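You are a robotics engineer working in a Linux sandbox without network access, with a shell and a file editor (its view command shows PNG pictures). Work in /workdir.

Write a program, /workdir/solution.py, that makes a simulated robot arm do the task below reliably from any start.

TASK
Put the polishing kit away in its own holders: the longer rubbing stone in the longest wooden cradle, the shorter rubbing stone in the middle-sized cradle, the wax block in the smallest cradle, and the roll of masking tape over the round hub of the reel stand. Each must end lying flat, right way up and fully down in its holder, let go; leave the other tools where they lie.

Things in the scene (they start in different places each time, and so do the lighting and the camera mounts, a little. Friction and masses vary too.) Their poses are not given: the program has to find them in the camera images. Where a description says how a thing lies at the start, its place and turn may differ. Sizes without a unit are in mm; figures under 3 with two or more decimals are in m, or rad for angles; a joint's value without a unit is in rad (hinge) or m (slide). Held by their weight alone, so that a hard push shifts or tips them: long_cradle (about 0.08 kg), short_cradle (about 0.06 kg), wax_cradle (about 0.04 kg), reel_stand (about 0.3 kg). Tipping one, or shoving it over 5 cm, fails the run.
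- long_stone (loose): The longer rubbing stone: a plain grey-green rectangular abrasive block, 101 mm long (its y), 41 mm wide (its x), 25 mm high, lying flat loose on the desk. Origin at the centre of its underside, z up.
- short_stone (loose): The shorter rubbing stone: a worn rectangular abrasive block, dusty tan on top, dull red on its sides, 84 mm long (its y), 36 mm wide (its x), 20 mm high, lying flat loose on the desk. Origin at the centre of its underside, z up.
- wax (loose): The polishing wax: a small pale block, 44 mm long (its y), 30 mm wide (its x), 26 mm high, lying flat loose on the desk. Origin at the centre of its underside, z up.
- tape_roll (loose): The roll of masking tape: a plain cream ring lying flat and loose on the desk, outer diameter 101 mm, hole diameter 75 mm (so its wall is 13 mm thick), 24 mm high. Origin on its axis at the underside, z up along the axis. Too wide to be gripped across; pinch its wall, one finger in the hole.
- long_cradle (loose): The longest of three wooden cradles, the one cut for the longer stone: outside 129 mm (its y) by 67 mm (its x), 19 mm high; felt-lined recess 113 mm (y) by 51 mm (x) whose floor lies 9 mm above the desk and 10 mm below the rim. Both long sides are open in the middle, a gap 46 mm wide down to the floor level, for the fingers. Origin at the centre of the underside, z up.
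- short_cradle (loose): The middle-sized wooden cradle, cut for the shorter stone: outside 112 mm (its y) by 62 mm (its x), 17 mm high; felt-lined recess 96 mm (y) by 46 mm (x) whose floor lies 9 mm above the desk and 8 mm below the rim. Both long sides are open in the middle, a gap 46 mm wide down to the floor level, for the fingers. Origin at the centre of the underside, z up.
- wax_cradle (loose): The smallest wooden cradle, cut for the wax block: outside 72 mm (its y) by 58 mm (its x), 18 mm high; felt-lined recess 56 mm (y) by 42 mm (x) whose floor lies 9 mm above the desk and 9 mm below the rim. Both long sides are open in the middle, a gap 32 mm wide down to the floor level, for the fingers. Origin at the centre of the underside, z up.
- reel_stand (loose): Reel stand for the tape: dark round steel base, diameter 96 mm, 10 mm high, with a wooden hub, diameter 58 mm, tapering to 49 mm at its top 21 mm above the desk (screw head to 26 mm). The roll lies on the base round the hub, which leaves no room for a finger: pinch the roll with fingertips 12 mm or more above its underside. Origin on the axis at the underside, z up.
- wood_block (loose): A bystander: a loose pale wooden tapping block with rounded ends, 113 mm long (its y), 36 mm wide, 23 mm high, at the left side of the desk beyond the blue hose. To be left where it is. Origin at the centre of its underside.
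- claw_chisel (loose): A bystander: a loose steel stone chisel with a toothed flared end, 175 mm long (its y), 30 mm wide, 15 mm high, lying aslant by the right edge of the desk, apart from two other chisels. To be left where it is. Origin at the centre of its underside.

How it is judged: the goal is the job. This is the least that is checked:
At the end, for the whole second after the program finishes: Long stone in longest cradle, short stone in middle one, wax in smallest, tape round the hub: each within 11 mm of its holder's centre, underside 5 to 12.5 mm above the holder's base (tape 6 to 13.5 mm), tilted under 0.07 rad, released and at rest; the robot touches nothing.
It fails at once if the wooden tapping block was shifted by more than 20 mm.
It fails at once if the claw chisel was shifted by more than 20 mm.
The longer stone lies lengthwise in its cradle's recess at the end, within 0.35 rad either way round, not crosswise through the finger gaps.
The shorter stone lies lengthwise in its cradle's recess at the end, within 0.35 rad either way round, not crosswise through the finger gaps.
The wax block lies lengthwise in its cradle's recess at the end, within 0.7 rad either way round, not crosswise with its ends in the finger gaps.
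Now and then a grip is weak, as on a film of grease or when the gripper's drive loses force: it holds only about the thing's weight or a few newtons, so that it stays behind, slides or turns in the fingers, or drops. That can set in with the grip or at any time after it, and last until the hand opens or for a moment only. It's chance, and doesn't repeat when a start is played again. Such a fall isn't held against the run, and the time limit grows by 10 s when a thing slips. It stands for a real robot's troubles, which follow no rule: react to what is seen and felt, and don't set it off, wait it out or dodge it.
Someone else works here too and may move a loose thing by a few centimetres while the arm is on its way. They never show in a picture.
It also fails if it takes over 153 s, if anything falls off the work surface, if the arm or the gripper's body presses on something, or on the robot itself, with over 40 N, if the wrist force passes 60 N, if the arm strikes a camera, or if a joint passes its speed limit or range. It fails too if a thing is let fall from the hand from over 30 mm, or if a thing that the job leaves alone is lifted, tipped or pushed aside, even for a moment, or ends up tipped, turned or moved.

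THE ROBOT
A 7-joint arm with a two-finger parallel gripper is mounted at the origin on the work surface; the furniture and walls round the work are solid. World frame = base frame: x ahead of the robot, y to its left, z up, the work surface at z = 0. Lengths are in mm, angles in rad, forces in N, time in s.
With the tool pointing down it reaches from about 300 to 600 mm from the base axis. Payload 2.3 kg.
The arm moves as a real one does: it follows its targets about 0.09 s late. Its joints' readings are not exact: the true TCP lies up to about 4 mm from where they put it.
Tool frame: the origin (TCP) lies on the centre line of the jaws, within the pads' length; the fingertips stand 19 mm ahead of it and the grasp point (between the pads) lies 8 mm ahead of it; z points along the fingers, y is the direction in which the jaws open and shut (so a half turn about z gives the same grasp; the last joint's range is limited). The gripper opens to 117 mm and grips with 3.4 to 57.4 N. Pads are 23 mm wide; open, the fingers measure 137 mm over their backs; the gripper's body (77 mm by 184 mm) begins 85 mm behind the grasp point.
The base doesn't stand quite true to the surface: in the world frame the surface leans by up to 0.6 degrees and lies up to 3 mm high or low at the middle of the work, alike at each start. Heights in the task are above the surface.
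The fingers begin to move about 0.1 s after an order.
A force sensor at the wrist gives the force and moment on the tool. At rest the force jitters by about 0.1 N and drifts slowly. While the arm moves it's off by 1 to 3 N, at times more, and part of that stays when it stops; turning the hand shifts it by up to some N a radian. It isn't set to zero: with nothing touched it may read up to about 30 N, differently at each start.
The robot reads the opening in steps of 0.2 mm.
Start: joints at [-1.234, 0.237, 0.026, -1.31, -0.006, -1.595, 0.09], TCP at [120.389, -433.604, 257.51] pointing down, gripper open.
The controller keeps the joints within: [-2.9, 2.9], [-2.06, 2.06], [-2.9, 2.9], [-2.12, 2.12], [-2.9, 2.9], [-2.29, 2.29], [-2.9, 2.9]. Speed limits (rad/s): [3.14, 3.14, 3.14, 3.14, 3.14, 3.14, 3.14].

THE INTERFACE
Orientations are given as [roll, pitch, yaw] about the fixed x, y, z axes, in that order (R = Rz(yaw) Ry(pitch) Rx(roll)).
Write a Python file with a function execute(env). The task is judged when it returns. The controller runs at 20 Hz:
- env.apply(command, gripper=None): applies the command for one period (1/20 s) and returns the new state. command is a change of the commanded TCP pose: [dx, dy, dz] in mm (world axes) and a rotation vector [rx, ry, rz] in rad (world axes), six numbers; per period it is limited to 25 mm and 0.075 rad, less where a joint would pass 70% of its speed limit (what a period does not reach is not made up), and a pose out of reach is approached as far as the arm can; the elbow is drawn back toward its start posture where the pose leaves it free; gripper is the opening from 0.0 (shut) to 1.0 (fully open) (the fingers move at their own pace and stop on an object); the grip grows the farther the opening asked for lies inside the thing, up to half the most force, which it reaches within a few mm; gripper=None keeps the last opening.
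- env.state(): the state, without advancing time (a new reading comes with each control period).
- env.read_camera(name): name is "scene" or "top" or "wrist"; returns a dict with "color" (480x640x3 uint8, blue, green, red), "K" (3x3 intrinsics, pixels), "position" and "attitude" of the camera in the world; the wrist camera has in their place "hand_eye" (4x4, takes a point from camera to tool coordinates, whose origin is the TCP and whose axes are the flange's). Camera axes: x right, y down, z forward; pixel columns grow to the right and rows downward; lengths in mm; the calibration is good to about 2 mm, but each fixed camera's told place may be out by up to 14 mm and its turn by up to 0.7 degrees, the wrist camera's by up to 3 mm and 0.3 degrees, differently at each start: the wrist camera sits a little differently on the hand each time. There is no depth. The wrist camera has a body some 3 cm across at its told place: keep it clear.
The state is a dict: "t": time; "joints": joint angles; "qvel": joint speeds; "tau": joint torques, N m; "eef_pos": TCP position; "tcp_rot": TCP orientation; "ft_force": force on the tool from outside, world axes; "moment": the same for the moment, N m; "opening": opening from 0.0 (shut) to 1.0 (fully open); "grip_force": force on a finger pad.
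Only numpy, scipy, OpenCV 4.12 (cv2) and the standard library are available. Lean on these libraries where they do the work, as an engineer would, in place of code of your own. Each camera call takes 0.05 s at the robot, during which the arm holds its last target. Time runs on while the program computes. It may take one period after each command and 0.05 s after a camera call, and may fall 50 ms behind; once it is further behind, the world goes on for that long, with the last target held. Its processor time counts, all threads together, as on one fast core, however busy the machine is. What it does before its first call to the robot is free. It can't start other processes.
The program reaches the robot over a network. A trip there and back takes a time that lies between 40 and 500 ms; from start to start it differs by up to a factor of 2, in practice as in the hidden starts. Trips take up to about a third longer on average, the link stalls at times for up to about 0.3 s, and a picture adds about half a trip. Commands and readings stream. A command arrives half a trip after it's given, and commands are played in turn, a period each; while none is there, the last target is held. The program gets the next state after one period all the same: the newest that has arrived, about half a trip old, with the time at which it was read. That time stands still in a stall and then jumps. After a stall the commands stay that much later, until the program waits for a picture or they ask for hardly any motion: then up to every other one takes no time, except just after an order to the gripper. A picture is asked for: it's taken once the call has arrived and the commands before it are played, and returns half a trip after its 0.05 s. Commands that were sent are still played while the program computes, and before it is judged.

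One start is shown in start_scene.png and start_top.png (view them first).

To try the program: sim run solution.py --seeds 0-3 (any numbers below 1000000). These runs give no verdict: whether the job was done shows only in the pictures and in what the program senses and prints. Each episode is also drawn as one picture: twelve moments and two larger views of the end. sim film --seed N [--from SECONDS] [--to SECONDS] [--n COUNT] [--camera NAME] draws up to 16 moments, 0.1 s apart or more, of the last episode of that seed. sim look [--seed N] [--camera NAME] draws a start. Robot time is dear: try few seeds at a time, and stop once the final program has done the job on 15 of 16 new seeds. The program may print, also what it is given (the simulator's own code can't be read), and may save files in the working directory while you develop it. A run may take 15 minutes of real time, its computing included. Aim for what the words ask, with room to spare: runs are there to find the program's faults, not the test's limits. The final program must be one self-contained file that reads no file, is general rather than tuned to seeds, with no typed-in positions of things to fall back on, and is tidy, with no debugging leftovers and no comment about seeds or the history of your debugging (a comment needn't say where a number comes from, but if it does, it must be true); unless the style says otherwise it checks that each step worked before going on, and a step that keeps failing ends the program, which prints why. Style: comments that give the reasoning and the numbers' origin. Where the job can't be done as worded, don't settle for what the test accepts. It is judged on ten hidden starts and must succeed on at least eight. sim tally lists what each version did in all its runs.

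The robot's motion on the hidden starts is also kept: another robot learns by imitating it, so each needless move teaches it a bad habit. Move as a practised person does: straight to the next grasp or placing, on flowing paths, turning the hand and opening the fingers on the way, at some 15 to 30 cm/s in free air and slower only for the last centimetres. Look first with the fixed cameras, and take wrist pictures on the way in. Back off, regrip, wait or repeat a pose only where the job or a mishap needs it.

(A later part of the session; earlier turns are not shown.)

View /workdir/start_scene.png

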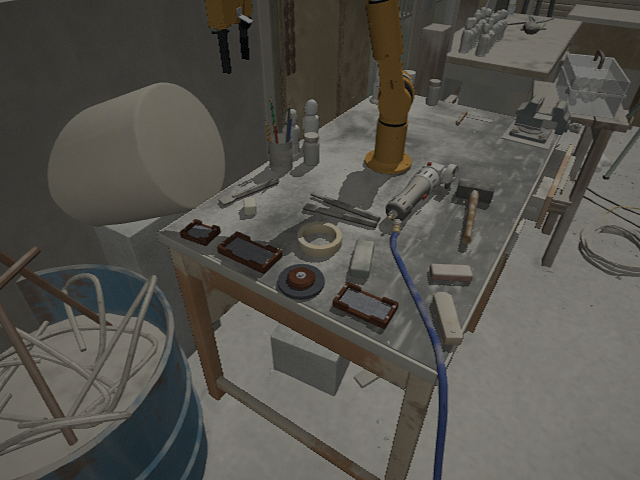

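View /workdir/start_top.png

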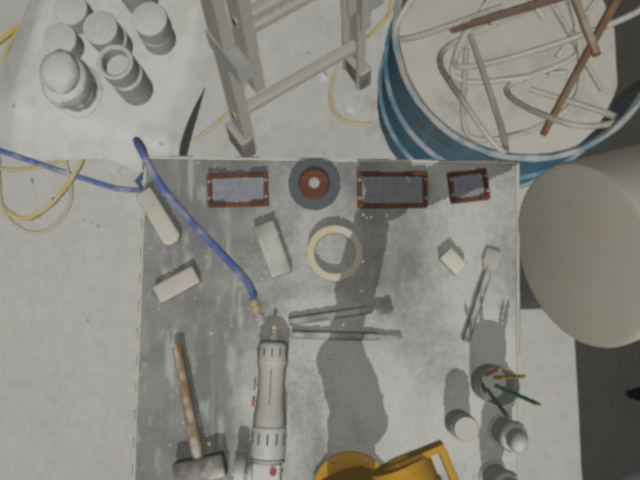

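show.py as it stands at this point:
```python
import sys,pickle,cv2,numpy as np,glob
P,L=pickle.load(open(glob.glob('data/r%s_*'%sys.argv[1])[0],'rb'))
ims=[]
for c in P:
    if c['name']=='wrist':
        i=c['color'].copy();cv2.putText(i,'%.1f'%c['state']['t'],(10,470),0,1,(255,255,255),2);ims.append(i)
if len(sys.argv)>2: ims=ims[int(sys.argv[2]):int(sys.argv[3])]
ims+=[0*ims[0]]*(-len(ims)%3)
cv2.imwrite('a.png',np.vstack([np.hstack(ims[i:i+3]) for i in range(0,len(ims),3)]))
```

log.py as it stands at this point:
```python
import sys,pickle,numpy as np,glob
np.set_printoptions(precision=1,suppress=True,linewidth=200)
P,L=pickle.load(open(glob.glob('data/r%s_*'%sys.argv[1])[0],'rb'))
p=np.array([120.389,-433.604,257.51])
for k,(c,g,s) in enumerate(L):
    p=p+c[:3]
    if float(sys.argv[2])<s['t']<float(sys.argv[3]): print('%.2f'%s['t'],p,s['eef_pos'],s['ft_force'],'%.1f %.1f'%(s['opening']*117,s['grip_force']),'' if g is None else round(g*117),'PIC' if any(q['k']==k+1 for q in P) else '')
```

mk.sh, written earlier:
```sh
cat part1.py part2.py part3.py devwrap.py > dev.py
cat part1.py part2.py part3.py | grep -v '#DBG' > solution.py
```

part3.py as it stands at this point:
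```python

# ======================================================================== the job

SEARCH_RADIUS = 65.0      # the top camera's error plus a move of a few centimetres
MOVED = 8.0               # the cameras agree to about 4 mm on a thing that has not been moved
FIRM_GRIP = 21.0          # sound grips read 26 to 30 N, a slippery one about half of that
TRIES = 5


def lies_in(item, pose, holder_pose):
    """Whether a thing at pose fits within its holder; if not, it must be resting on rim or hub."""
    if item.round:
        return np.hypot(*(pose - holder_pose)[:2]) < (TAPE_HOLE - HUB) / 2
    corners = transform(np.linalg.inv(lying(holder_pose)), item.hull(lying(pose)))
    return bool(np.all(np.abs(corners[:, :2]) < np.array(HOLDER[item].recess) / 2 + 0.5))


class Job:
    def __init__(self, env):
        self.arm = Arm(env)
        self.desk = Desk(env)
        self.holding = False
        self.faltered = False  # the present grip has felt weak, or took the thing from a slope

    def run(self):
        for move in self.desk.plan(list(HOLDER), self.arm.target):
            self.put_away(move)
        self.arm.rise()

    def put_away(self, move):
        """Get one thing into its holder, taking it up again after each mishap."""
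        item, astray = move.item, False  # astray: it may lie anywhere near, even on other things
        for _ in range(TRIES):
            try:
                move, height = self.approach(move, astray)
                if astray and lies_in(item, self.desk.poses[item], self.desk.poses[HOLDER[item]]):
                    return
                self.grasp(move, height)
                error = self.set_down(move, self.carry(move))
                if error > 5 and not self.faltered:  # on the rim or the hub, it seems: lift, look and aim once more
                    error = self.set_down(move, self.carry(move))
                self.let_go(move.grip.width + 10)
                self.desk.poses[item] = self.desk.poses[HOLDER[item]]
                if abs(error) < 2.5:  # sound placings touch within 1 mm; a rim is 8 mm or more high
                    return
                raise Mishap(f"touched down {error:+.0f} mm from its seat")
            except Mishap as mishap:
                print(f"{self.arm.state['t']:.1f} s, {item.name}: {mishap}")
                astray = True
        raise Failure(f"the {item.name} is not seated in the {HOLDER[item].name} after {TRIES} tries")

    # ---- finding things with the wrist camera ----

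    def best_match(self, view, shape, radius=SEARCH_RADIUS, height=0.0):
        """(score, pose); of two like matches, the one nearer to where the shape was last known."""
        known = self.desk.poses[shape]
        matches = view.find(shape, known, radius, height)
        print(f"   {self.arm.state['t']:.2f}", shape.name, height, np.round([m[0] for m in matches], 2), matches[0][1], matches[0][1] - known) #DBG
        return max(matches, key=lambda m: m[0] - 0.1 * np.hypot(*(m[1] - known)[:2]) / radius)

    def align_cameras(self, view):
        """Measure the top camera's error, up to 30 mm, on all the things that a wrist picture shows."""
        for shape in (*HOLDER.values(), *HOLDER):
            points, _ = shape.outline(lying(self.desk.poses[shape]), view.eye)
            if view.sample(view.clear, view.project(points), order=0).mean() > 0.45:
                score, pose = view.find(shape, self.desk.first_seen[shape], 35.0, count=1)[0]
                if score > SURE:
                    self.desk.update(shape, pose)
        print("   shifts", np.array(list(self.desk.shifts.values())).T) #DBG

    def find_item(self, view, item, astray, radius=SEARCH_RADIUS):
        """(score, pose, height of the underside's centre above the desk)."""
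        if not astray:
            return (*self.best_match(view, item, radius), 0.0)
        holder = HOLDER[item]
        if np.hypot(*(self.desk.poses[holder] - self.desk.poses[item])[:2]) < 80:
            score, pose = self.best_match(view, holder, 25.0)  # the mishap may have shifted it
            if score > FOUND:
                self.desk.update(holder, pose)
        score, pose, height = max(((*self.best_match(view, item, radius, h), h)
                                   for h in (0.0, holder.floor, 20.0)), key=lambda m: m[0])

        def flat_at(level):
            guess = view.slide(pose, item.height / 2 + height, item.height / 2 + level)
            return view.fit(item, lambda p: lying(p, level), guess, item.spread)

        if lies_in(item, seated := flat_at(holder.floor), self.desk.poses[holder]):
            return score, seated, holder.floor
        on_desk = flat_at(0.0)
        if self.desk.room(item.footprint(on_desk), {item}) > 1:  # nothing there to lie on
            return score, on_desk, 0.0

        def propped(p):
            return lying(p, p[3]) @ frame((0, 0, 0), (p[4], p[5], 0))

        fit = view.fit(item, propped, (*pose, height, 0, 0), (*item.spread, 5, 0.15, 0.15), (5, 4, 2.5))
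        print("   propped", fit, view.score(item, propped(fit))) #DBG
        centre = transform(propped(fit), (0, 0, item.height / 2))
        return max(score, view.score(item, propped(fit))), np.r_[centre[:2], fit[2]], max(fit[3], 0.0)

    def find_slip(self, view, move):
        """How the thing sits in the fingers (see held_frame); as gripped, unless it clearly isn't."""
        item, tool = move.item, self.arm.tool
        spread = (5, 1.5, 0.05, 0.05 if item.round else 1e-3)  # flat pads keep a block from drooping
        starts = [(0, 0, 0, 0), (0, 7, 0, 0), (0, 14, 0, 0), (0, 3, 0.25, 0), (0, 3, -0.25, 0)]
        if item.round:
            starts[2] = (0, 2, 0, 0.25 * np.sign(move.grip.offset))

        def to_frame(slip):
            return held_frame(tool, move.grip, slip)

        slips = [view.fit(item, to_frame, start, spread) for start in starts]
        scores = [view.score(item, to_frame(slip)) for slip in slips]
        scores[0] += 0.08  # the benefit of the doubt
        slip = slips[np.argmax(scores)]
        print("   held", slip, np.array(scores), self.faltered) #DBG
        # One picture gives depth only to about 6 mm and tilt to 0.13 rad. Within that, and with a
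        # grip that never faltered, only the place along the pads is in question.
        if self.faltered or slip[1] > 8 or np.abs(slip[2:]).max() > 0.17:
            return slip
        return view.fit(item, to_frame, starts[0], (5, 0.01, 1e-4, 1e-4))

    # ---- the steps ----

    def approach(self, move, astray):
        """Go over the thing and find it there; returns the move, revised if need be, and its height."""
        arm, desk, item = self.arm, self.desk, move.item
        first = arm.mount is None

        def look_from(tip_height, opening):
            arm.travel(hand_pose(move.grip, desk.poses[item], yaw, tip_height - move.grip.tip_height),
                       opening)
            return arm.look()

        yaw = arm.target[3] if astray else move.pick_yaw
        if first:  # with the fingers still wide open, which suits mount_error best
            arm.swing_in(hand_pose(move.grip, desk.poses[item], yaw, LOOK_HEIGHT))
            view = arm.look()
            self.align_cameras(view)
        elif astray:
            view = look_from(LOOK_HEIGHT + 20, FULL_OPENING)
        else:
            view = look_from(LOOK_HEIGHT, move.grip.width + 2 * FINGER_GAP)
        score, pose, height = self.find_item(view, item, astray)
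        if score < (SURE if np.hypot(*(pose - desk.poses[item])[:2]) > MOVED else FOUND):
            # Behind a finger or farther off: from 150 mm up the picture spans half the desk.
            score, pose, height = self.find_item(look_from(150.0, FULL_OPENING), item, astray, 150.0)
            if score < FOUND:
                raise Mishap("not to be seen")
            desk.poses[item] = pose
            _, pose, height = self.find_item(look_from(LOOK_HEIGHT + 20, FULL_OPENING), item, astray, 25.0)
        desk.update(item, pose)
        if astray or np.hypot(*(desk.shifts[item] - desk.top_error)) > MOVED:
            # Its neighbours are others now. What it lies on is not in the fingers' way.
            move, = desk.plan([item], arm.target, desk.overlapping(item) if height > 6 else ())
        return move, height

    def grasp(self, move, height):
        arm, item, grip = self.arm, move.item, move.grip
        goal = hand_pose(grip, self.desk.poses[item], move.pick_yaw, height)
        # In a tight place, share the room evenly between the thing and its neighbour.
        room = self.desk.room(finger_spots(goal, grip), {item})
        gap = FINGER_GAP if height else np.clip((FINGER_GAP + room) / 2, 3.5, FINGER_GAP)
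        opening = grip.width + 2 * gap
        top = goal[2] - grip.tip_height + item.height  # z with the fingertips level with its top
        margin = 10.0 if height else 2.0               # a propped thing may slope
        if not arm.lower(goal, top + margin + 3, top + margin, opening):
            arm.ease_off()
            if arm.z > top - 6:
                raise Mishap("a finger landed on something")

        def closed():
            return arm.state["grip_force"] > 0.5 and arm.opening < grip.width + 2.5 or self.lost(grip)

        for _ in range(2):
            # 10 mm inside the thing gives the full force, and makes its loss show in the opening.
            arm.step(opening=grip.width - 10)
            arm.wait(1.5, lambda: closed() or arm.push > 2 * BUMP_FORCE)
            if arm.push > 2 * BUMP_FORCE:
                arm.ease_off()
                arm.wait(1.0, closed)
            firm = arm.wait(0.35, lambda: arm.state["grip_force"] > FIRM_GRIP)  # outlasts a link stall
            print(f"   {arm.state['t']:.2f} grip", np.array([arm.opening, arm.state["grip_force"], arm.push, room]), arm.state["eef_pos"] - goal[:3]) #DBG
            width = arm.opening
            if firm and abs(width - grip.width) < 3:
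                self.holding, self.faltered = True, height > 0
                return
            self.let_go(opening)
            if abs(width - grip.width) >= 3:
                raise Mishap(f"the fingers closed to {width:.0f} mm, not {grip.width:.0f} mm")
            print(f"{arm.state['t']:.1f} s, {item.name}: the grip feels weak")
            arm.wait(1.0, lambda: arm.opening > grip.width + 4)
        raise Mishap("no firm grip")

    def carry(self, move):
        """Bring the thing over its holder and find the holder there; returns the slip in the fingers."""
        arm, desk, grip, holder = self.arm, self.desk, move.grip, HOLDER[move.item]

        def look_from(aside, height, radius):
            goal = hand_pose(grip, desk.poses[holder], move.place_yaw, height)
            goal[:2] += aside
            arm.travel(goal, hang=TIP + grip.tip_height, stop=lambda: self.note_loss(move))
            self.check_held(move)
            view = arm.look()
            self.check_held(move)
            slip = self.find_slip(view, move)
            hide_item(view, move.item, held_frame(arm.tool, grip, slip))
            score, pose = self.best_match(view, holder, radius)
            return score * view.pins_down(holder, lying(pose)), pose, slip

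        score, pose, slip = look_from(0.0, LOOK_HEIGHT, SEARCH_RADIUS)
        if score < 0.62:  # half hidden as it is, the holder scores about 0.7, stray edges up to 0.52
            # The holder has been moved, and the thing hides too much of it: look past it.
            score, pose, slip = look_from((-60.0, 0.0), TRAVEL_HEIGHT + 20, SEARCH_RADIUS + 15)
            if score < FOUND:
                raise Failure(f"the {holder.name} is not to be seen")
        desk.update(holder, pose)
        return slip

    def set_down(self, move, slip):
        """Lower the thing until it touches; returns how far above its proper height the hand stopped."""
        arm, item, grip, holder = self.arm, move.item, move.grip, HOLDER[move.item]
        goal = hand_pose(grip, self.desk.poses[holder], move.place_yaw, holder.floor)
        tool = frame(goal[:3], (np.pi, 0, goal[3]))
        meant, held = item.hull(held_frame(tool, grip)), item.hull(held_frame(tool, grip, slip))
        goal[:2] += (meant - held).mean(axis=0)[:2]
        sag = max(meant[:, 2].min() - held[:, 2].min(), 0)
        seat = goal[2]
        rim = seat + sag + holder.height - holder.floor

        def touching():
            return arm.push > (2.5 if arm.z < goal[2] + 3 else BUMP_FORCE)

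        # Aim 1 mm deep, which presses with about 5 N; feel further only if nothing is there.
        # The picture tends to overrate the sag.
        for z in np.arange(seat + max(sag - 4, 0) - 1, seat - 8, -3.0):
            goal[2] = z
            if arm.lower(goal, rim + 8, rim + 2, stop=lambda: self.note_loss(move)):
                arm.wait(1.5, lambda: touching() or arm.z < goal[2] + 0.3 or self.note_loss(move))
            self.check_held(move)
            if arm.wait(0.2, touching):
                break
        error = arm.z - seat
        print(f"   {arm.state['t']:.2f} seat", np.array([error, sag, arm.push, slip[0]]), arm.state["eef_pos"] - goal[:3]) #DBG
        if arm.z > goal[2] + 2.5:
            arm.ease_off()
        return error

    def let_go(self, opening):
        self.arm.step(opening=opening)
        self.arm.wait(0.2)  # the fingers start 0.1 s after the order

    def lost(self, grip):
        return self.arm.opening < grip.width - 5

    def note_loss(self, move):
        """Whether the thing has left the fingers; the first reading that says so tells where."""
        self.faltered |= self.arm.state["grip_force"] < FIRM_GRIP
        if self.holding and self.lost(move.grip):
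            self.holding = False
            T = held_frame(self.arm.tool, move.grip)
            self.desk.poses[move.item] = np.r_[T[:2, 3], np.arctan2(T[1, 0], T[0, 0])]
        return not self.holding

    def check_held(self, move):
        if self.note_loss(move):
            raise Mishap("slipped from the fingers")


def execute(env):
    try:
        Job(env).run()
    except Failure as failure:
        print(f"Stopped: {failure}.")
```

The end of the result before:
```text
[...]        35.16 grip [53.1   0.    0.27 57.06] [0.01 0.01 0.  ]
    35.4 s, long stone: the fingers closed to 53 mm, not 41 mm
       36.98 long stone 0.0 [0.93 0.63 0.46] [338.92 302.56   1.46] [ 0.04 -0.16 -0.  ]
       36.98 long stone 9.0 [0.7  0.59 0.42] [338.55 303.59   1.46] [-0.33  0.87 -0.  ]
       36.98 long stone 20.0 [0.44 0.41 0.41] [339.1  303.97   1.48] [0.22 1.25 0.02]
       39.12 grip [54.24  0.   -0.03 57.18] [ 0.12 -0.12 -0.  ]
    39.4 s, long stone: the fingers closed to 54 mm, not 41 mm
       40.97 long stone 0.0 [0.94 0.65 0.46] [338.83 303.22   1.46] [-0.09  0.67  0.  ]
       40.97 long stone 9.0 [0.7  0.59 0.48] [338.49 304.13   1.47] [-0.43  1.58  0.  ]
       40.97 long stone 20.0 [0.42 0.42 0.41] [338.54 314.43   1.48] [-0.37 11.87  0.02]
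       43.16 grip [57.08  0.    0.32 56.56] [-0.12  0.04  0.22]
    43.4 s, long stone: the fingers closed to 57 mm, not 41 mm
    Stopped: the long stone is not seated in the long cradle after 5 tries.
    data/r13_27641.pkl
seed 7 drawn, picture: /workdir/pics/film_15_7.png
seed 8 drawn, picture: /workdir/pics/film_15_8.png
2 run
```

```bash
cd /workdir; python3 - <<'E'
s=open('part3.py').read()
s=s.replace("    def let_go(self, opening):\n","    def let_go(self, opening):\n        self.holding = False\n")
open('part3.py','w').write(s)
E
sh mk.sh; python3 show.py 12 1 4; cp a.png b.png; python3 show.py 13 1 4; python3 -c "
import cv2,numpy as np
cv2.imwrite('a.png',np.vstack([cv2.imread('b.png'),cv2.imread('a.png')]))"; python3 log.py 13 12.4 13.9; cat dev.py inject_drop.py > dev_drop.py; sim run dev_drop.py --seeds 9-11
```

View /workdir/a.png

```text
12.43 [490.5 138.3  30.9] [491.3 140.2  53.8] [5.4 8.4 4.4] 43.0 0.0  
12.48 [490.5 138.3  29.8] [491.  139.7  48.4] [6.1 8.7 4.4] 43.0 0.0  
12.54 [490.5 138.3  28.7] [490.8 138.9  43.2] [5.8 8.9 3.3] 43.0 0.0  
12.59 [490.5 138.3  27.6] [490.9 137.9  40. ] [5.9 8.2 3.6] 43.0 0.0  
12.63 [490.5 138.3  26.5] [491.1 137.2  38.3] [5.5 8.4 3.8] 43.0 0.0  
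12.68 [490.5 138.3  25.4] [491.2 136.8  36.8] [5.4 8.2 3.7] 43.0 0.0  
12.74 [490.5 138.3  24.3] [491.2 137.3  35.4] [6.  8.3 3.8] 43.0 0.0  
12.79 [490.5 138.3  23.3] [491.  137.9  34.3] [5.9 8.5 4.2] 43.0 0.0  
12.82 [490.5 138.3  22.6] [491.1 138.   34. ] [4.1 8.1 7.4] 43.0 1.3  
12.85 [490.5 138.3  22.2] [491.5 138.   33.9] [4.4 7.9 9.8] 43.0 3.1  
12.90 [490.5 138.3  22.1] [492.1 138.   33.7] [ 3.7  8.  13. ] 43.0 4.7  
12.98 [490.5 138.3  33.2] [493.1 138.1  33.5] [ 2.1  7.8 18.1] 43.0 7.2  
13.03 [490.5 138.3  33.7] [493.6 138.1  33.4] [ 2.7  7.4 19.7] 43.0 8.1  
13.07 [490.5 138.3  35.4] [494.3 138.   33.3] [ 2.3  7.7 22. ] 43.0 9.2  
13.12 [490.5 138.3  39.3] [494.7 138.   33.2] [ 0.3  7.8 26.1] 43.0 11.2  
13.17 [490.5 138.3  45.2] [494.7 138.   33.2] [-1.1  7.7 29.3] 43.0 12.9  
13.22 [490.5 138.3  52.5] [494.8 138.   33.1] [-3.   7.1 32. ] 42.9 14.6  
13.28 [490.5 138.3  60.2] [496.6 137.9  32.9] [ 0.2  7.7 31.1] 43.0 13.9  
13.32 [490.5 138.3  67.9] [497.9 137.8  32.8] [ 0.8  8.3 30.7] 43.0 13.5  
13.38 [490.5 138.3  75.1] [498.3 137.7  32.8] [ 0.4  7.7 31.2] 43.0 13.7  
13.44 [490.5 138.3  81.1] [498.3 137.8  33.1] [ 4.6  7.5 16.3] 43.0 6.4 117 
13.49 [490.5 138.3  84.9] [497.  138.   33.3] [ 6.9  7.3 10.8] 43.0 3.5  
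13.54 [490.5 138.3  86.7] [495.4 137.7  33.5] [7.1 7.5 9.6] 43.0 2.8  
13.59 [490.5 138.3  87.1] [492.6 138.3  33.9] [7.3 8.5 5.2] 43.0 0.3  
13.62 [490.5 138.3  87.1] [490.2 138.4  34.6] [6.4 8.8 3.5] 43.0 0.3  
13.68 [490.5 138.3  87.1] [486.8 137.8  38.5] [5.6 9.2 2.3] 43.0 0.0  
13.73 [490.5 138.3  87.1] [485.5 137.   47. ] [4.2 8.2 3.3] 43.0 0.0  
13.78 [490.5 138.3  87.1] [487.1 137.2  55. ] [6.2 9.2 4.5] 43.0 0.0  
13.84 [490.5 138.3  87.1] [488.8 137.8  64.1] [5.8 8.5 4.9] 43.0 0.0  
13.89 [490.5 138.3  87.1] [489.8 138.3  71.2] [5.7 8.6 4.8] 43.0 0.0  
seed 9: ran (70.64 s, 2.29 s of it while the program computed)
  peaks (forces smoothed over 0.04 s; joint_speed as a share of its limit): {'wrist_N': 11.06, 'joint_speed': 0.47}; upsets: ['long_stone was moved 22 mm at 3.3 s']
  printed:
       shifts [[-16.64 -18.71 -36.07 -15.91]
     [ -2.67  -3.78 -14.75  -3.  ]]
       4.53 wax 0.0 [0.94 0.54 0.  ] [ 390.41 -157.64    2.55] [-0.    0.01  0.  ]
       6.96 grip [30.34 30.04  2.39 24.12] [-0.46  0.06 -0.38]
    INJECT drop 7.3833
    8.0 s, wax: slipped from the fingers
       9.83 wax 0.0 [0.96 0.55 0.21] [ 394.49 -161.03    2.83] [ 1.09 -6.08  3.45]
       9.83 wax 9.0 [0.95 0.51 0.19] [ 396.99 -162.01    2.83] [ 3.6  -7.07  3.46]
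       9.83 wax 20.0 [0.79 0.55 0.47] [ 399.96 -163.11    2.85] [ 6.56 -8.16  3.47]
       12.68 grip [30.34 28.67 -0.82 24.45] [-0.11 -0.01 -0.08]
       held [ 1.05 -2.5   0.01 -0.  ] [0.81 0.73 0.42 0.73 0.71] False
       15.33 wax cradle 0.0 [0.58 0.47 0.28] [549.6  -75.05   1.59] [2.33 0.72 0.02]
       held [1.04 0.38 0.01 0.  ] [0.8  0.72 0.48 0.72 0.7 ] False
       16.98 wax cradle 0.0 [0.89 0.53 0.47] [548.88 -75.66   1.59] [1.61 0.11 0.02]
       18.96 seat [2.97 0.   6.25 1.22] [ 0.3  -0.02  3.97]
    19.3 s, wax: touched down +3 mm from its seat
       20.86 wax cradle 0.0 [0.83] [549.38 -76.19   1.58] [ 0.51 -0.53 -0.01]
       20.86 wax 0.0 [0.88 0.36 0.35] [548.64 -71.95   1.58] [-0.24  3.71 -0.01]
       20.86 wax 9.0 [0.97 0.42 0.36] [549.58 -74.81   1.59] [0.7  0.85 0.  ]
       20.86 wax 20.0 [0.4  0.39 0.22] [540.96 -78.53   1.62] [-7.92 -2.86  0.03]
       23.43 short stone 0.0 [0.93 0.53 0.37] [429.55 109.66   2.84] [-0.49  1.32  0.02]
       25.32 grip [36.22 28.69  1.51 50.92] [-1.12 -0.74 -0.29]
    INJECT drop 26.4667
    27.2 s, short stone: slipped from the fingers
       28.95 middle cradle 0.0 [0.94 0.4  0.37] [543.32  52.79   1.68] [ 0.84 -1.48  0.01]
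       28.95 short stone 0.0 [0.93 0.12 0.  ] [477.15  54.03   1.46] [-29.01 -19.48   2.58]
       28.95 short stone 9.0 [0.77 0.15 0.  ] [480.09  53.64   1.46] [-26.08 -19.86   2.58]
       28.95 short stone 20.0 [0.58 0.16 0.  ] [483.62  54.39   1.46] [-22.54 -19.11   2.58]
       31.68 grip [36.22 28.7   1.08 -3.19] [ 0.05 -0.04 -0.2 ]
       held [-0.16 -1.97  0.1  -0.  ] [0.95 0.87 0.85 0.69 0.75] False
       33.59 middle cradle 0.0 [0.68 0.47 0.39] [543.99  52.43   1.68] [ 0.68 -0.35  0.  ]
       35.12 seat [-0.22  0.    3.32  0.08] [-0.16  0.01  0.78]
       38.10 tape 0.0 [0.93 0.28 0.24] [376.69 280.06   0.  ] [-2.61 -3.23  0.  ]
       39.88 grip [15.55 28.16  0.58 20.56] [-0.62 -0.43 -0.5 ]
    INJECT drop 41.2083
    42.3 s, tape: slipped from the fingers
       43.57 reel stand 0.0 [0.6  0.19 0.14] [539.18 194.97  -0.  ] [-1.22 -2.23 -0.  ]
       43.57 tape 0.0 [0.67 0.3  0.26] [529.01 192.33  -0.  ] [-12.57  -5.39   0.26]
       43.57 tape 10.0 [0.88 0.32 0.25] [533.88 192.27  -0.  ] [-7.7  -5.45  0.26]
       43.57 tape 20.0 [0.49 0.3  0.24] [536.5  192.05   0.  ] [-5.08 -5.67  0.26]
       46.08 long stone 0.0 [0.88 0.49 0.45] [406.34 -74.05   0.36] [-0.29 -1.84 -0.01]
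       48.27 grip [40.58 28.69  0.24 41.5 ] [-0.02  0.02 -0.  ]
    INJECT drop 49.675
    50.3 s, long stone: slipped from the fingers
       51.89 long cradle 0.0 [0.81 0.32 0.25] [ 500.37 -212.39    1.62] [-0.21 -2.8  -0.01]
       51.89 long stone 0.0 [0.42 0.4  0.39] [ 531.12 -170.25   -0.  ] [44.53 19.03 -1.45]
       51.89 long stone 9.0 [0.57 0.44 0.43] [ 528.04 -168.54    0.03] [41.45 20.74 -1.41]
       51.89 long stone 20.0 [0.53 0.53 0.46] [ 501.71 -209.1     1.68] [ 15.11 -19.81   0.23]
       propped [ 530.96 -169.69    0.02    3.25    0.03   -0.19] 0.5573913193195807
       53.70 long cradle 0.0 [0.86 0.51 0.27] [ 500.86 -211.4     1.62] [0.49 1.   0.  ]
       53.70 long stone 0.0 [0.55 0.49 0.48] [636.92 -98.37   0.03] [150.33  90.91  -1.42]
       53.70 long stone 9.0 [0.48 0.44 0.44] [552.84 -47.27   1.59] [ 66.24 142.02   0.14]
       53.70 long stone 20.0 [0.56 0.54 0.54] [ 488.85 -197.82    1.62] [ 2.25 -8.54  0.18]
       propped [ 488.94 -196.96    1.63   24.37    0.01    0.03] 0.6066126810200713
       55.73 long cradle 0.0 [0.8  0.25 0.21] [ 500.7  -210.85    1.62] [-0.17  0.55 -0.  ]
       55.73 long stone 0.0 [0.45 0.45 0.36] [ 487.14 -199.29    1.62] [-1.89 -2.66 -0.  ]
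       55.73 long stone 9.0 [0.44 0.4  0.4 ] [ 487.52 -198.42    1.62] [-1.5  -1.79 -0.  ]
       55.73 long stone 20.0 [0.57 0.46 0.4 ] [ 502.4  -196.41    1.54] [13.38  0.22 -0.08]
       propped [ 498.28 -193.02    1.61   32.46    0.2    -0.21] 0.7267158245924478
       58.62 grip [39.26 28.73 -0.01  3.99] [-0.17  0.01 -0.01]
       held [-5.05  8.01  0.28  0.  ] [0.56 0.62 0.65 0.8  0.54] True
       60.02 long cradle 0.0 [0.68 0.36 0.31] [ 500.3  -214.89    1.62] [-0.4  -4.04 -0.  ]
       61.83 seat [19.02 21.47  4.72 -5.05] [1.   0.81 2.55]
    62.1 s, long stone: touched down +19 mm from its seat
       63.55 long cradle 0.0 [0.83 0.53 0.28] [ 500.59 -212.32    1.63] [0.3  2.57 0.01]
       63.55 long stone 0.0 [0.52 0.42 0.39] [ 530.52 -188.71    0.01] [30.23 26.18 -1.61]
       63.55 long stone 9.0 [0.56 0.55 0.39] [ 489.2  -219.1     1.62] [-11.09  -4.22   0.  ]
       63.55 long stone 20.0 [0.44 0.4  0.4 ] [ 489.69 -213.72    1.62] [-10.61   1.16  -0.  ]
       propped [ 490.73 -219.38    1.63    8.39   -0.08    0.09] 0.5868110427893571
       65.44 long cradle 0.0 [0.83 0.51 0.5 ] [ 500.44 -212.24    1.63] [-0.15  0.08 -0.  ]
       65.44 long stone 0.0 [0.46 0.43 0.41] [ 512.31 -218.69    1.63] [12.01 -3.8   0.01]
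       65.44 long stone 9.0 [0.58 0.57 0.4 ] [ 488.95 -219.46    1.62] [-11.35  -4.57   0.  ]
       65.44 long stone 20.0 [0.56 0.54 0.39] [ 509.2  -216.18    1.64] [ 8.91 -1.29  0.02]
       propped [ 490.19 -218.72    1.63   13.65   -0.05    0.02] 0.5423977093683959
       67.53 long cradle 0.0 [0.81 0.57 0.39] [ 500.44 -211.85    1.63] [-0.    0.39 -0.  ]
       67.53 long stone 0.0 [0.45 0.45 0.37] [ 488.24 -220.15    1.63] [-1.33 -1.62  0.01]
       67.53 long stone 9.0 [0.72 0.54 0.47] [ 501.62 -217.77    1.62] [12.05  0.76 -0.  ]
       67.53 long stone 20.0 [0.44 0.44 0.44] [ 488.47 -212.94    1.63] [-1.09  5.58  0.  ]
    data/r14_28037.pkl
seed 10: ran (70.63 s, 2.25 s of it while the program computed)
  peaks (forces smoothed over 0.04 s; joint_speed as a share of its limit): {'wrist_N': 4.4, 'joint_speed': 0.46}
  printed:
       shifts [[-3.14 -3.17 -3.01]
     [-3.32 -6.16 -4.92]]
       4.28 tape 0.0 [0.87 0.22 0.2 ] [ 408.06 -168.66   -0.  ] [ 0.  0. -0.]
       6.15 grip [15.36 28.73  0.71 23.07] [-1.1   0.11 -0.56]
    INJECT drop 6.8083
       held [ 3.07  6.51 -0.06  0.3 ] [0.33 0.28 0.83 0.26 0.29] True
       8.40 reel stand 0.0 [0.52 0.31 0.3 ] [540.32 -90.98  -0.  ] [ 0.24 -0.29 -0.  ]
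       held [ 2.6   7.25 -0.06  0.3 ] [0.32 0.28 0.81 0.27 0.31] True
       9.92 reel stand 0.0 [0.88 0.3  0.26] [540.03 -91.39   0.  ] [-0.05 -0.7   0.  ]
       13.75 seat [28.22 33.91  2.52  2.6 ] [-0.77  0.13  2.32]
    14.0 s, tape: touched down +28 mm from its seat
       15.30 reel stand 0.0 [0.56 0.31 0.25] [540.16 -91.26   0.  ] [ 0.13  0.14 -0.  ]
       15.30 tape 0.0 [0.58 0.25 0.25] [539.21 -92.51   0.  ] [-0.82 -1.12  0.  ]
       15.30 tape 10.0 [0.92 0.31 0.28] [539.63 -90.44   0.  ] [-0.4   0.95 -0.  ]
       15.30 tape 20.0 [0.59 0.26 0.21] [541.01 -88.02  -0.  ] [ 0.98  3.37 -0.  ]
       18.05 long stone 0.0 [0.93 0.47 0.47] [341.05 279.21   0.96] [-0.21 -4.9   0.02]
       20.23 grip [40.58 28.68  1.02 51.53] [-0.39 -0.44 -0.33]
    21.0 s, long stone: slipped from the fingers
    INJECT drop 21.5417
       22.32 long stone 0.0 [0.89 0.46 0.41] [340.92 279.06   0.96] [ 0.93  1.08 -0.01]
       22.32 long stone 9.0 [0.62 0.49 0.35] [340.9  280.59   0.94] [ 0.92  2.61 -0.03]
       22.32 long stone 20.0 [0.56 0.55 0.45] [339.92 281.66   0.95] [-0.06  3.69 -0.01]
       24.54 grip [40.58 28.67 -0.53 51.57] [-0.37  0.11 -0.05]
       held [ 0.7   1.69 -0.02 -0.  ] [0.96 0.88 0.67 0.64 0.88] False
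       26.84 long cradle 0.0 [0.69 0.38 0.38] [530.2  165.08   1.66] [ 1.46 -1.24  0.01]
       28.60 seat [0.15 0.   3.6  1.06] [0.12 0.02 1.15]
       30.77 wax 0.0 [0.95 0.39 0.03] [432.27 117.7    1.04] [-0.22 -1.41  0.02]
       32.93 grip [30.34 28.67  0.34 29.99] [ 0.09 -0.01 -0.07]
    INJECT drop 33.4417
    34.1 s, wax: slipped from the fingers
       35.63 wax 0.0 [0.93 0.43 0.26] [433.72 103.47   0.57] [-9.74 -1.05 -0.57]
       35.63 wax 9.0 [0.92 0.42 0.23] [434.9  106.22   0.57] [-8.57  1.71 -0.57]
       35.63 wax 20.0 [0.77 0.43 0.38] [436.44 109.47   0.53] [-7.02  4.95 -0.62]
       38.57 grip [30.34 28.66  0.41 22.27] [-0.06  0.08 -0.15]
       held [ 1.79 -2.79  0.01  0.  ] [0.82 0.74 0.43 0.74 0.74] False
       40.82 wax cradle 0.0 [0.76 0.4  0.32] [516.06  31.82   1.59] [ 1.72 -0.27  0.01]
       42.54 seat [-0.29  0.    2.72  0.63] [-0.07  0.04  0.71]
       44.59 short stone 0.0 [0.93 0.47 0.36] [425.75 -29.25   1.78] [ 1.8  -1.53 -0.  ]
       46.44 grip [36.22 28.7  -0.16 27.37] [ 0.3   0.02 -0.06]
    INJECT drop 47.4833
    48.0 s, short stone: slipped from the fingers
       49.60 short stone 0.0 [0.31 0.17 0.03] [ 484.66 -184.66    1.63] [ -1.13 -34.01  -0.09]
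       49.60 short stone 9.0 [0.28 0.15 0.08] [ 484.03 -178.73    1.61] [ -1.75 -28.09  -0.1 ]
       49.60 short stone 20.0 [0.33 0.3  0.06] [ 465.11 -172.37    1.6 ] [-20.67 -21.72  -0.12]
       51.44 short stone 0.0 [0.48 0.14 0.12] [617.73 -74.42   0.22] [131.95  76.23  -1.5 ]
       51.44 short stone 9.0 [0.46 0.31 0.12] [614.64 -74.04   0.23] [128.85  76.6   -1.48]
       51.44 short stone 20.0 [0.47 0.34 0.31] [610.98 -73.41   0.24] [125.19  77.24  -1.47]
       propped [612.84 -72.87   0.26   6.48   0.18   0.14] 0.531677091854435
    51.4 s, short stone: not to be seen
       53.22 short stone 0.0 [0.32 0.17 0.04] [ 484.89 -182.43    1.63] [ -0.9  -31.79  -0.09]
       53.22 short stone 9.0 [0.28 0.14 0.11] [ 484.44 -176.15    1.63] [ -1.35 -25.51  -0.09]
       53.22 short stone 20.0 [0.32 0.3  0.15] [ 465.15 -170.24    1.62] [-20.64 -19.59  -0.1 ]
       54.85 short stone 0.0 [0.48 0.14 0.12] [617.78 -74.65   0.22] [131.99  75.99  -1.5 ]
       54.85 short stone 9.0 [0.46 0.31 0.11] [614.66 -74.14   0.23] [128.88  76.5   -1.48]
       54.85 short stone 20.0 [0.47 0.33 0.3 ] [610.98 -73.45   0.24] [125.2   77.2   -1.47]
       propped [612.08 -73.01   0.26   7.97   0.17   0.15] 0.5284122104983864
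    54.9 s, short stone: not to be seen
       56.59 short stone 0.0 [0.29 0.18 0.04] [ 484.88 -181.87    1.63] [ -0.9  -31.23  -0.08]
       56.59 short stone 9.0 [0.27 0.21 0.08] [ 484.45 -176.32    1.63] [ -1.34 -25.68  -0.09]
       56.59 short stone 20.0 [0.33 0.29 0.  ] [ 465.28 -170.48    1.62] [-20.51 -19.84  -0.1 ]
       58.23 short stone 0.0 [0.46 0.15 0.12] [617.75 -74.28   0.23] [131.96  76.36  -1.48]
       58.23 short stone 9.0 [0.45 0.32 0.12] [614.71 -74.12   0.23] [128.92  76.53  -1.48]
       58.23 short stone 20.0 [0.46 0.33 0.29] [611.06 -73.38   0.24] [125.27  77.27  -1.48]
       propped [605.11 -76.22   0.19  25.3   -0.13   0.22] 0.5690902689456522
       60.84 short stone 0.0 [0.34 0.27 0.22] [628.91 -85.44   1.53] [ 21.92 -10.89   1.34]
       60.84 short stone 9.0 [0.27 0.18 0.11] [590.4  -79.61   1.53] [-16.58  -5.06   1.34]
       60.84 short stone 20.0 [0.28 0.21 0.04] [593.59 -80.11   1.53] [-13.4   -5.57   1.34]
       propped [628.41 -84.66   1.54  -0.5    0.12   0.01] 0.33923374790664773
       64.45 grip [25.98  0.    0.45  0.  ] [-1.27  0.21 -1.08]
    64.7 s, short stone: the fingers closed to 26 mm, not 36 mm
       66.22 short stone 0.0 [0.48 0.22 0.2 ] [ 606.92 -147.31    1.53] [-22.68 -62.74  -0.01]
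       66.22 short stone 9.0 [0.42 0.21 0.15] [ 606.9  -149.54    1.5 ] [-22.69 -64.97  -0.03]
       66.22 short stone 20.0 [0.21 0.14 0.12] [ 563.85 -114.2     0.55] [-65.74 -29.63  -0.98]
       propped [ 604.45 -153.84    1.53  -17.92    0.03   -0.04] 0.5398847489885601
       67.91 short stone 0.0 [0.54 0.41 0.38] [508.47  51.19   1.7 ] [-121.13  135.76    0.17]
       67.91 short stone 9.0 [0.53 0.33 0.09] [510.31  50.02   1.72] [-119.28  134.59    0.18]
       67.91 short stone 20.0 [0.51 0.21 0.02] [515.28  49.86   1.59] [-114.31  134.43    0.05]
       propped [505.84  51.51   1.62  -5.57   0.27  -0.02] 0.5108555664561305
    67.9 s, short stone: not to be seen
    Stopped: the short stone is not seated in the middle cradle after 5 tries.
    data/r15_29089.pkl
seed 11: ran (68.97 s, 1.44 s of it while the program computed)
  peaks (forces smoothed over 0.04 s; joint_speed as a share of its limit): {'wrist_N': 6.91, 'joint_speed': 0.48}
  printed:
       shifts [[12.5  13.28]
     [ 2.25  3.34]]
       4.78 tape 0.0 [0.92 0.2  0.18] [ 425.13 -158.64    0.  ] [-0.    0.01 -0.  ]
       6.76 grip [16.88 22.45  0.56 44.36] [-0.49  0.09 -0.3 ]
    INJECT drop 7.2583
       held [-1.41  2.3  -0.05 -0.02] [0.94 0.82 0.52 0.59 0.85] True
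       9.03 reel stand 0.0 [0.78 0.32 0.27] [538.87 -90.86   0.  ] [-0.67 -3.63  0.  ]
       12.40 seat [-0.32  6.25  3.22 -1.41] [ 0.73 -0.2   1.44]
       15.38 wax 0.0 [0.98 0.44 0.43] [455.21 156.31  -0.04] [-0.97  1.34  0.  ]
       17.76 grip [30.34 28.64  0.5  32.22] [-0.8  -0.55 -0.37]
    INJECT drop 18.275
    19.1 s, wax: slipped from the fingers
       21.35 wax 0.0 [0.98 0.39 0.3 ] [443.61 131.53   0.09] [-15.43 -13.5    0.  ]
       21.35 wax 9.0 [0.97 0.39 0.38] [446.93 132.87   0.09] [-12.11 -12.16   0.  ]
       21.35 wax 20.0 [0.76 0.43 0.41] [450.94 134.43   0.15] [ -8.1  -10.6    0.06]
       23.84 grip [30.34 28.67 -0.37 34.61] [-0.01 -0.07  0.05]
       held [ 1.42 -2.14  0.01 -0.  ] [0.81 0.73 0.49 0.73 0.73] False
       26.83 wax cradle 0.0 [0.76 0.36 0.36] [516.84  30.63   1.63] [ 2.08 -2.03 -0.  ]
       28.52 seat [0.15 0.   3.75 0.51] [-0.08  0.02  1.15]
       30.94 long stone 0.0 [0.91 0.48 0.42] [430.53 -21.35   1.63] [ 0.05 -2.33 -0.01]
       33.23 grip [40.58 28.7  -0.39 21.86] [ 0.39  0.01 -0.06]
    INJECT drop 34.55
    35.1 s, long stone: slipped from the fingers
       37.02 long cradle 0.0 [0.69 0.39 0.26] [546.17 179.67   1.6 ] [ 0.37 -3.46  0.01]
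       37.02 long stone 0.0 [0.65 0.38 0.37] [536.62 166.14   1.62] [10.59  9.18  0.02]
       37.02 long stone 9.0 [0.56 0.39 0.34] [534.75 166.03   1.61] [8.73 9.07 0.01]
       37.02 long stone 20.0 [0.96 0.47 0.3 ] [533.14 167.52   1.61] [ 7.12 10.56  0.01]
       propped [532.65 166.26   1.61  15.88   0.1    0.07] 0.9765275716612957
       39.86 grip [40.58 28.58  0.08 -7.76] [ 0.11  0.01 -0.01]
       held [ 0.29  1.23 -0.09 -0.  ] [0.98 0.79 0.6  0.6  0.9 ] True
       41.42 long cradle 0.0 [0.71 0.41 0.38] [546.79 180.55   1.6 ] [0.62 0.88 0.  ]
       46.23 seat [-3.11  5.69  2.51  0.29] [0.12 0.12 2.2 ]
    46.5 s, long stone: touched down -3 mm from its seat
       48.27 long cradle 0.0 [0.9  0.59 0.54] [546.08 180.19   1.6 ] [-0.71 -0.36 -0.  ]
       48.27 long stone 0.0 [0.84 0.64 0.37] [546.22 178.56   1.6 ] [-0.57 -1.99  0.  ]
       48.27 long stone 9.0 [0.98 0.64 0.37] [545.69 180.63   1.6 ] [-1.1   0.08  0.  ]
       48.27 long stone 20.0 [0.72 0.49 0.35] [544.72 181.35   1.6 ] [-2.07  0.8   0.  ]
       50.96 short stone 0.0 [0.98 0.42 0.41] [324.51 286.27   0.74] [ 1.35 -1.97 -0.  ]
       52.91 grip [36.22 29.85  2.92 49.6 ] [ 0.08 -0.06 -0.  ]
    INJECT drop 54.4167
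    55.3 s, short stone: slipped from the fingers
       57.74 short stone 0.0 [0.98 0.44 0.36] [424.69  23.33   1.06] [  3.89 -19.91  -0.07]
       57.74 short stone 9.0 [0.82 0.44 0.4 ] [424.61  25.73   1.06] [  3.81 -17.51  -0.07]
       57.74 short stone 20.0 [0.74 0.43 0.38] [424.08  27.67   1.08] [  3.29 -15.58  -0.06]
       60.02 grip [36.22 28.7  -0.02 26.38] [ 0.14  0.08 -0.08]
       held [-1.01  3.27 -0.02 -0.  ] [0.94 0.86 0.61 0.57 0.86] False
       63.02 middle cradle 0.0 [0.71 0.44 0.43] [ 534.77 -233.84    1.57] [ 1.02 -2.27 -0.01]
       64.76 seat [-0.12  0.    2.71 -0.08] [-0.07 -0.05  0.88]
    data/r16_27446.pkl
seed 9 drawn, picture: /workdir/pics/film_18_9.png
seed 10 drawn, picture: /workdir/pics/film_18_10.png
seed 11 drawn, picture: /workdir/pics/film_18_11.png
3 run
```

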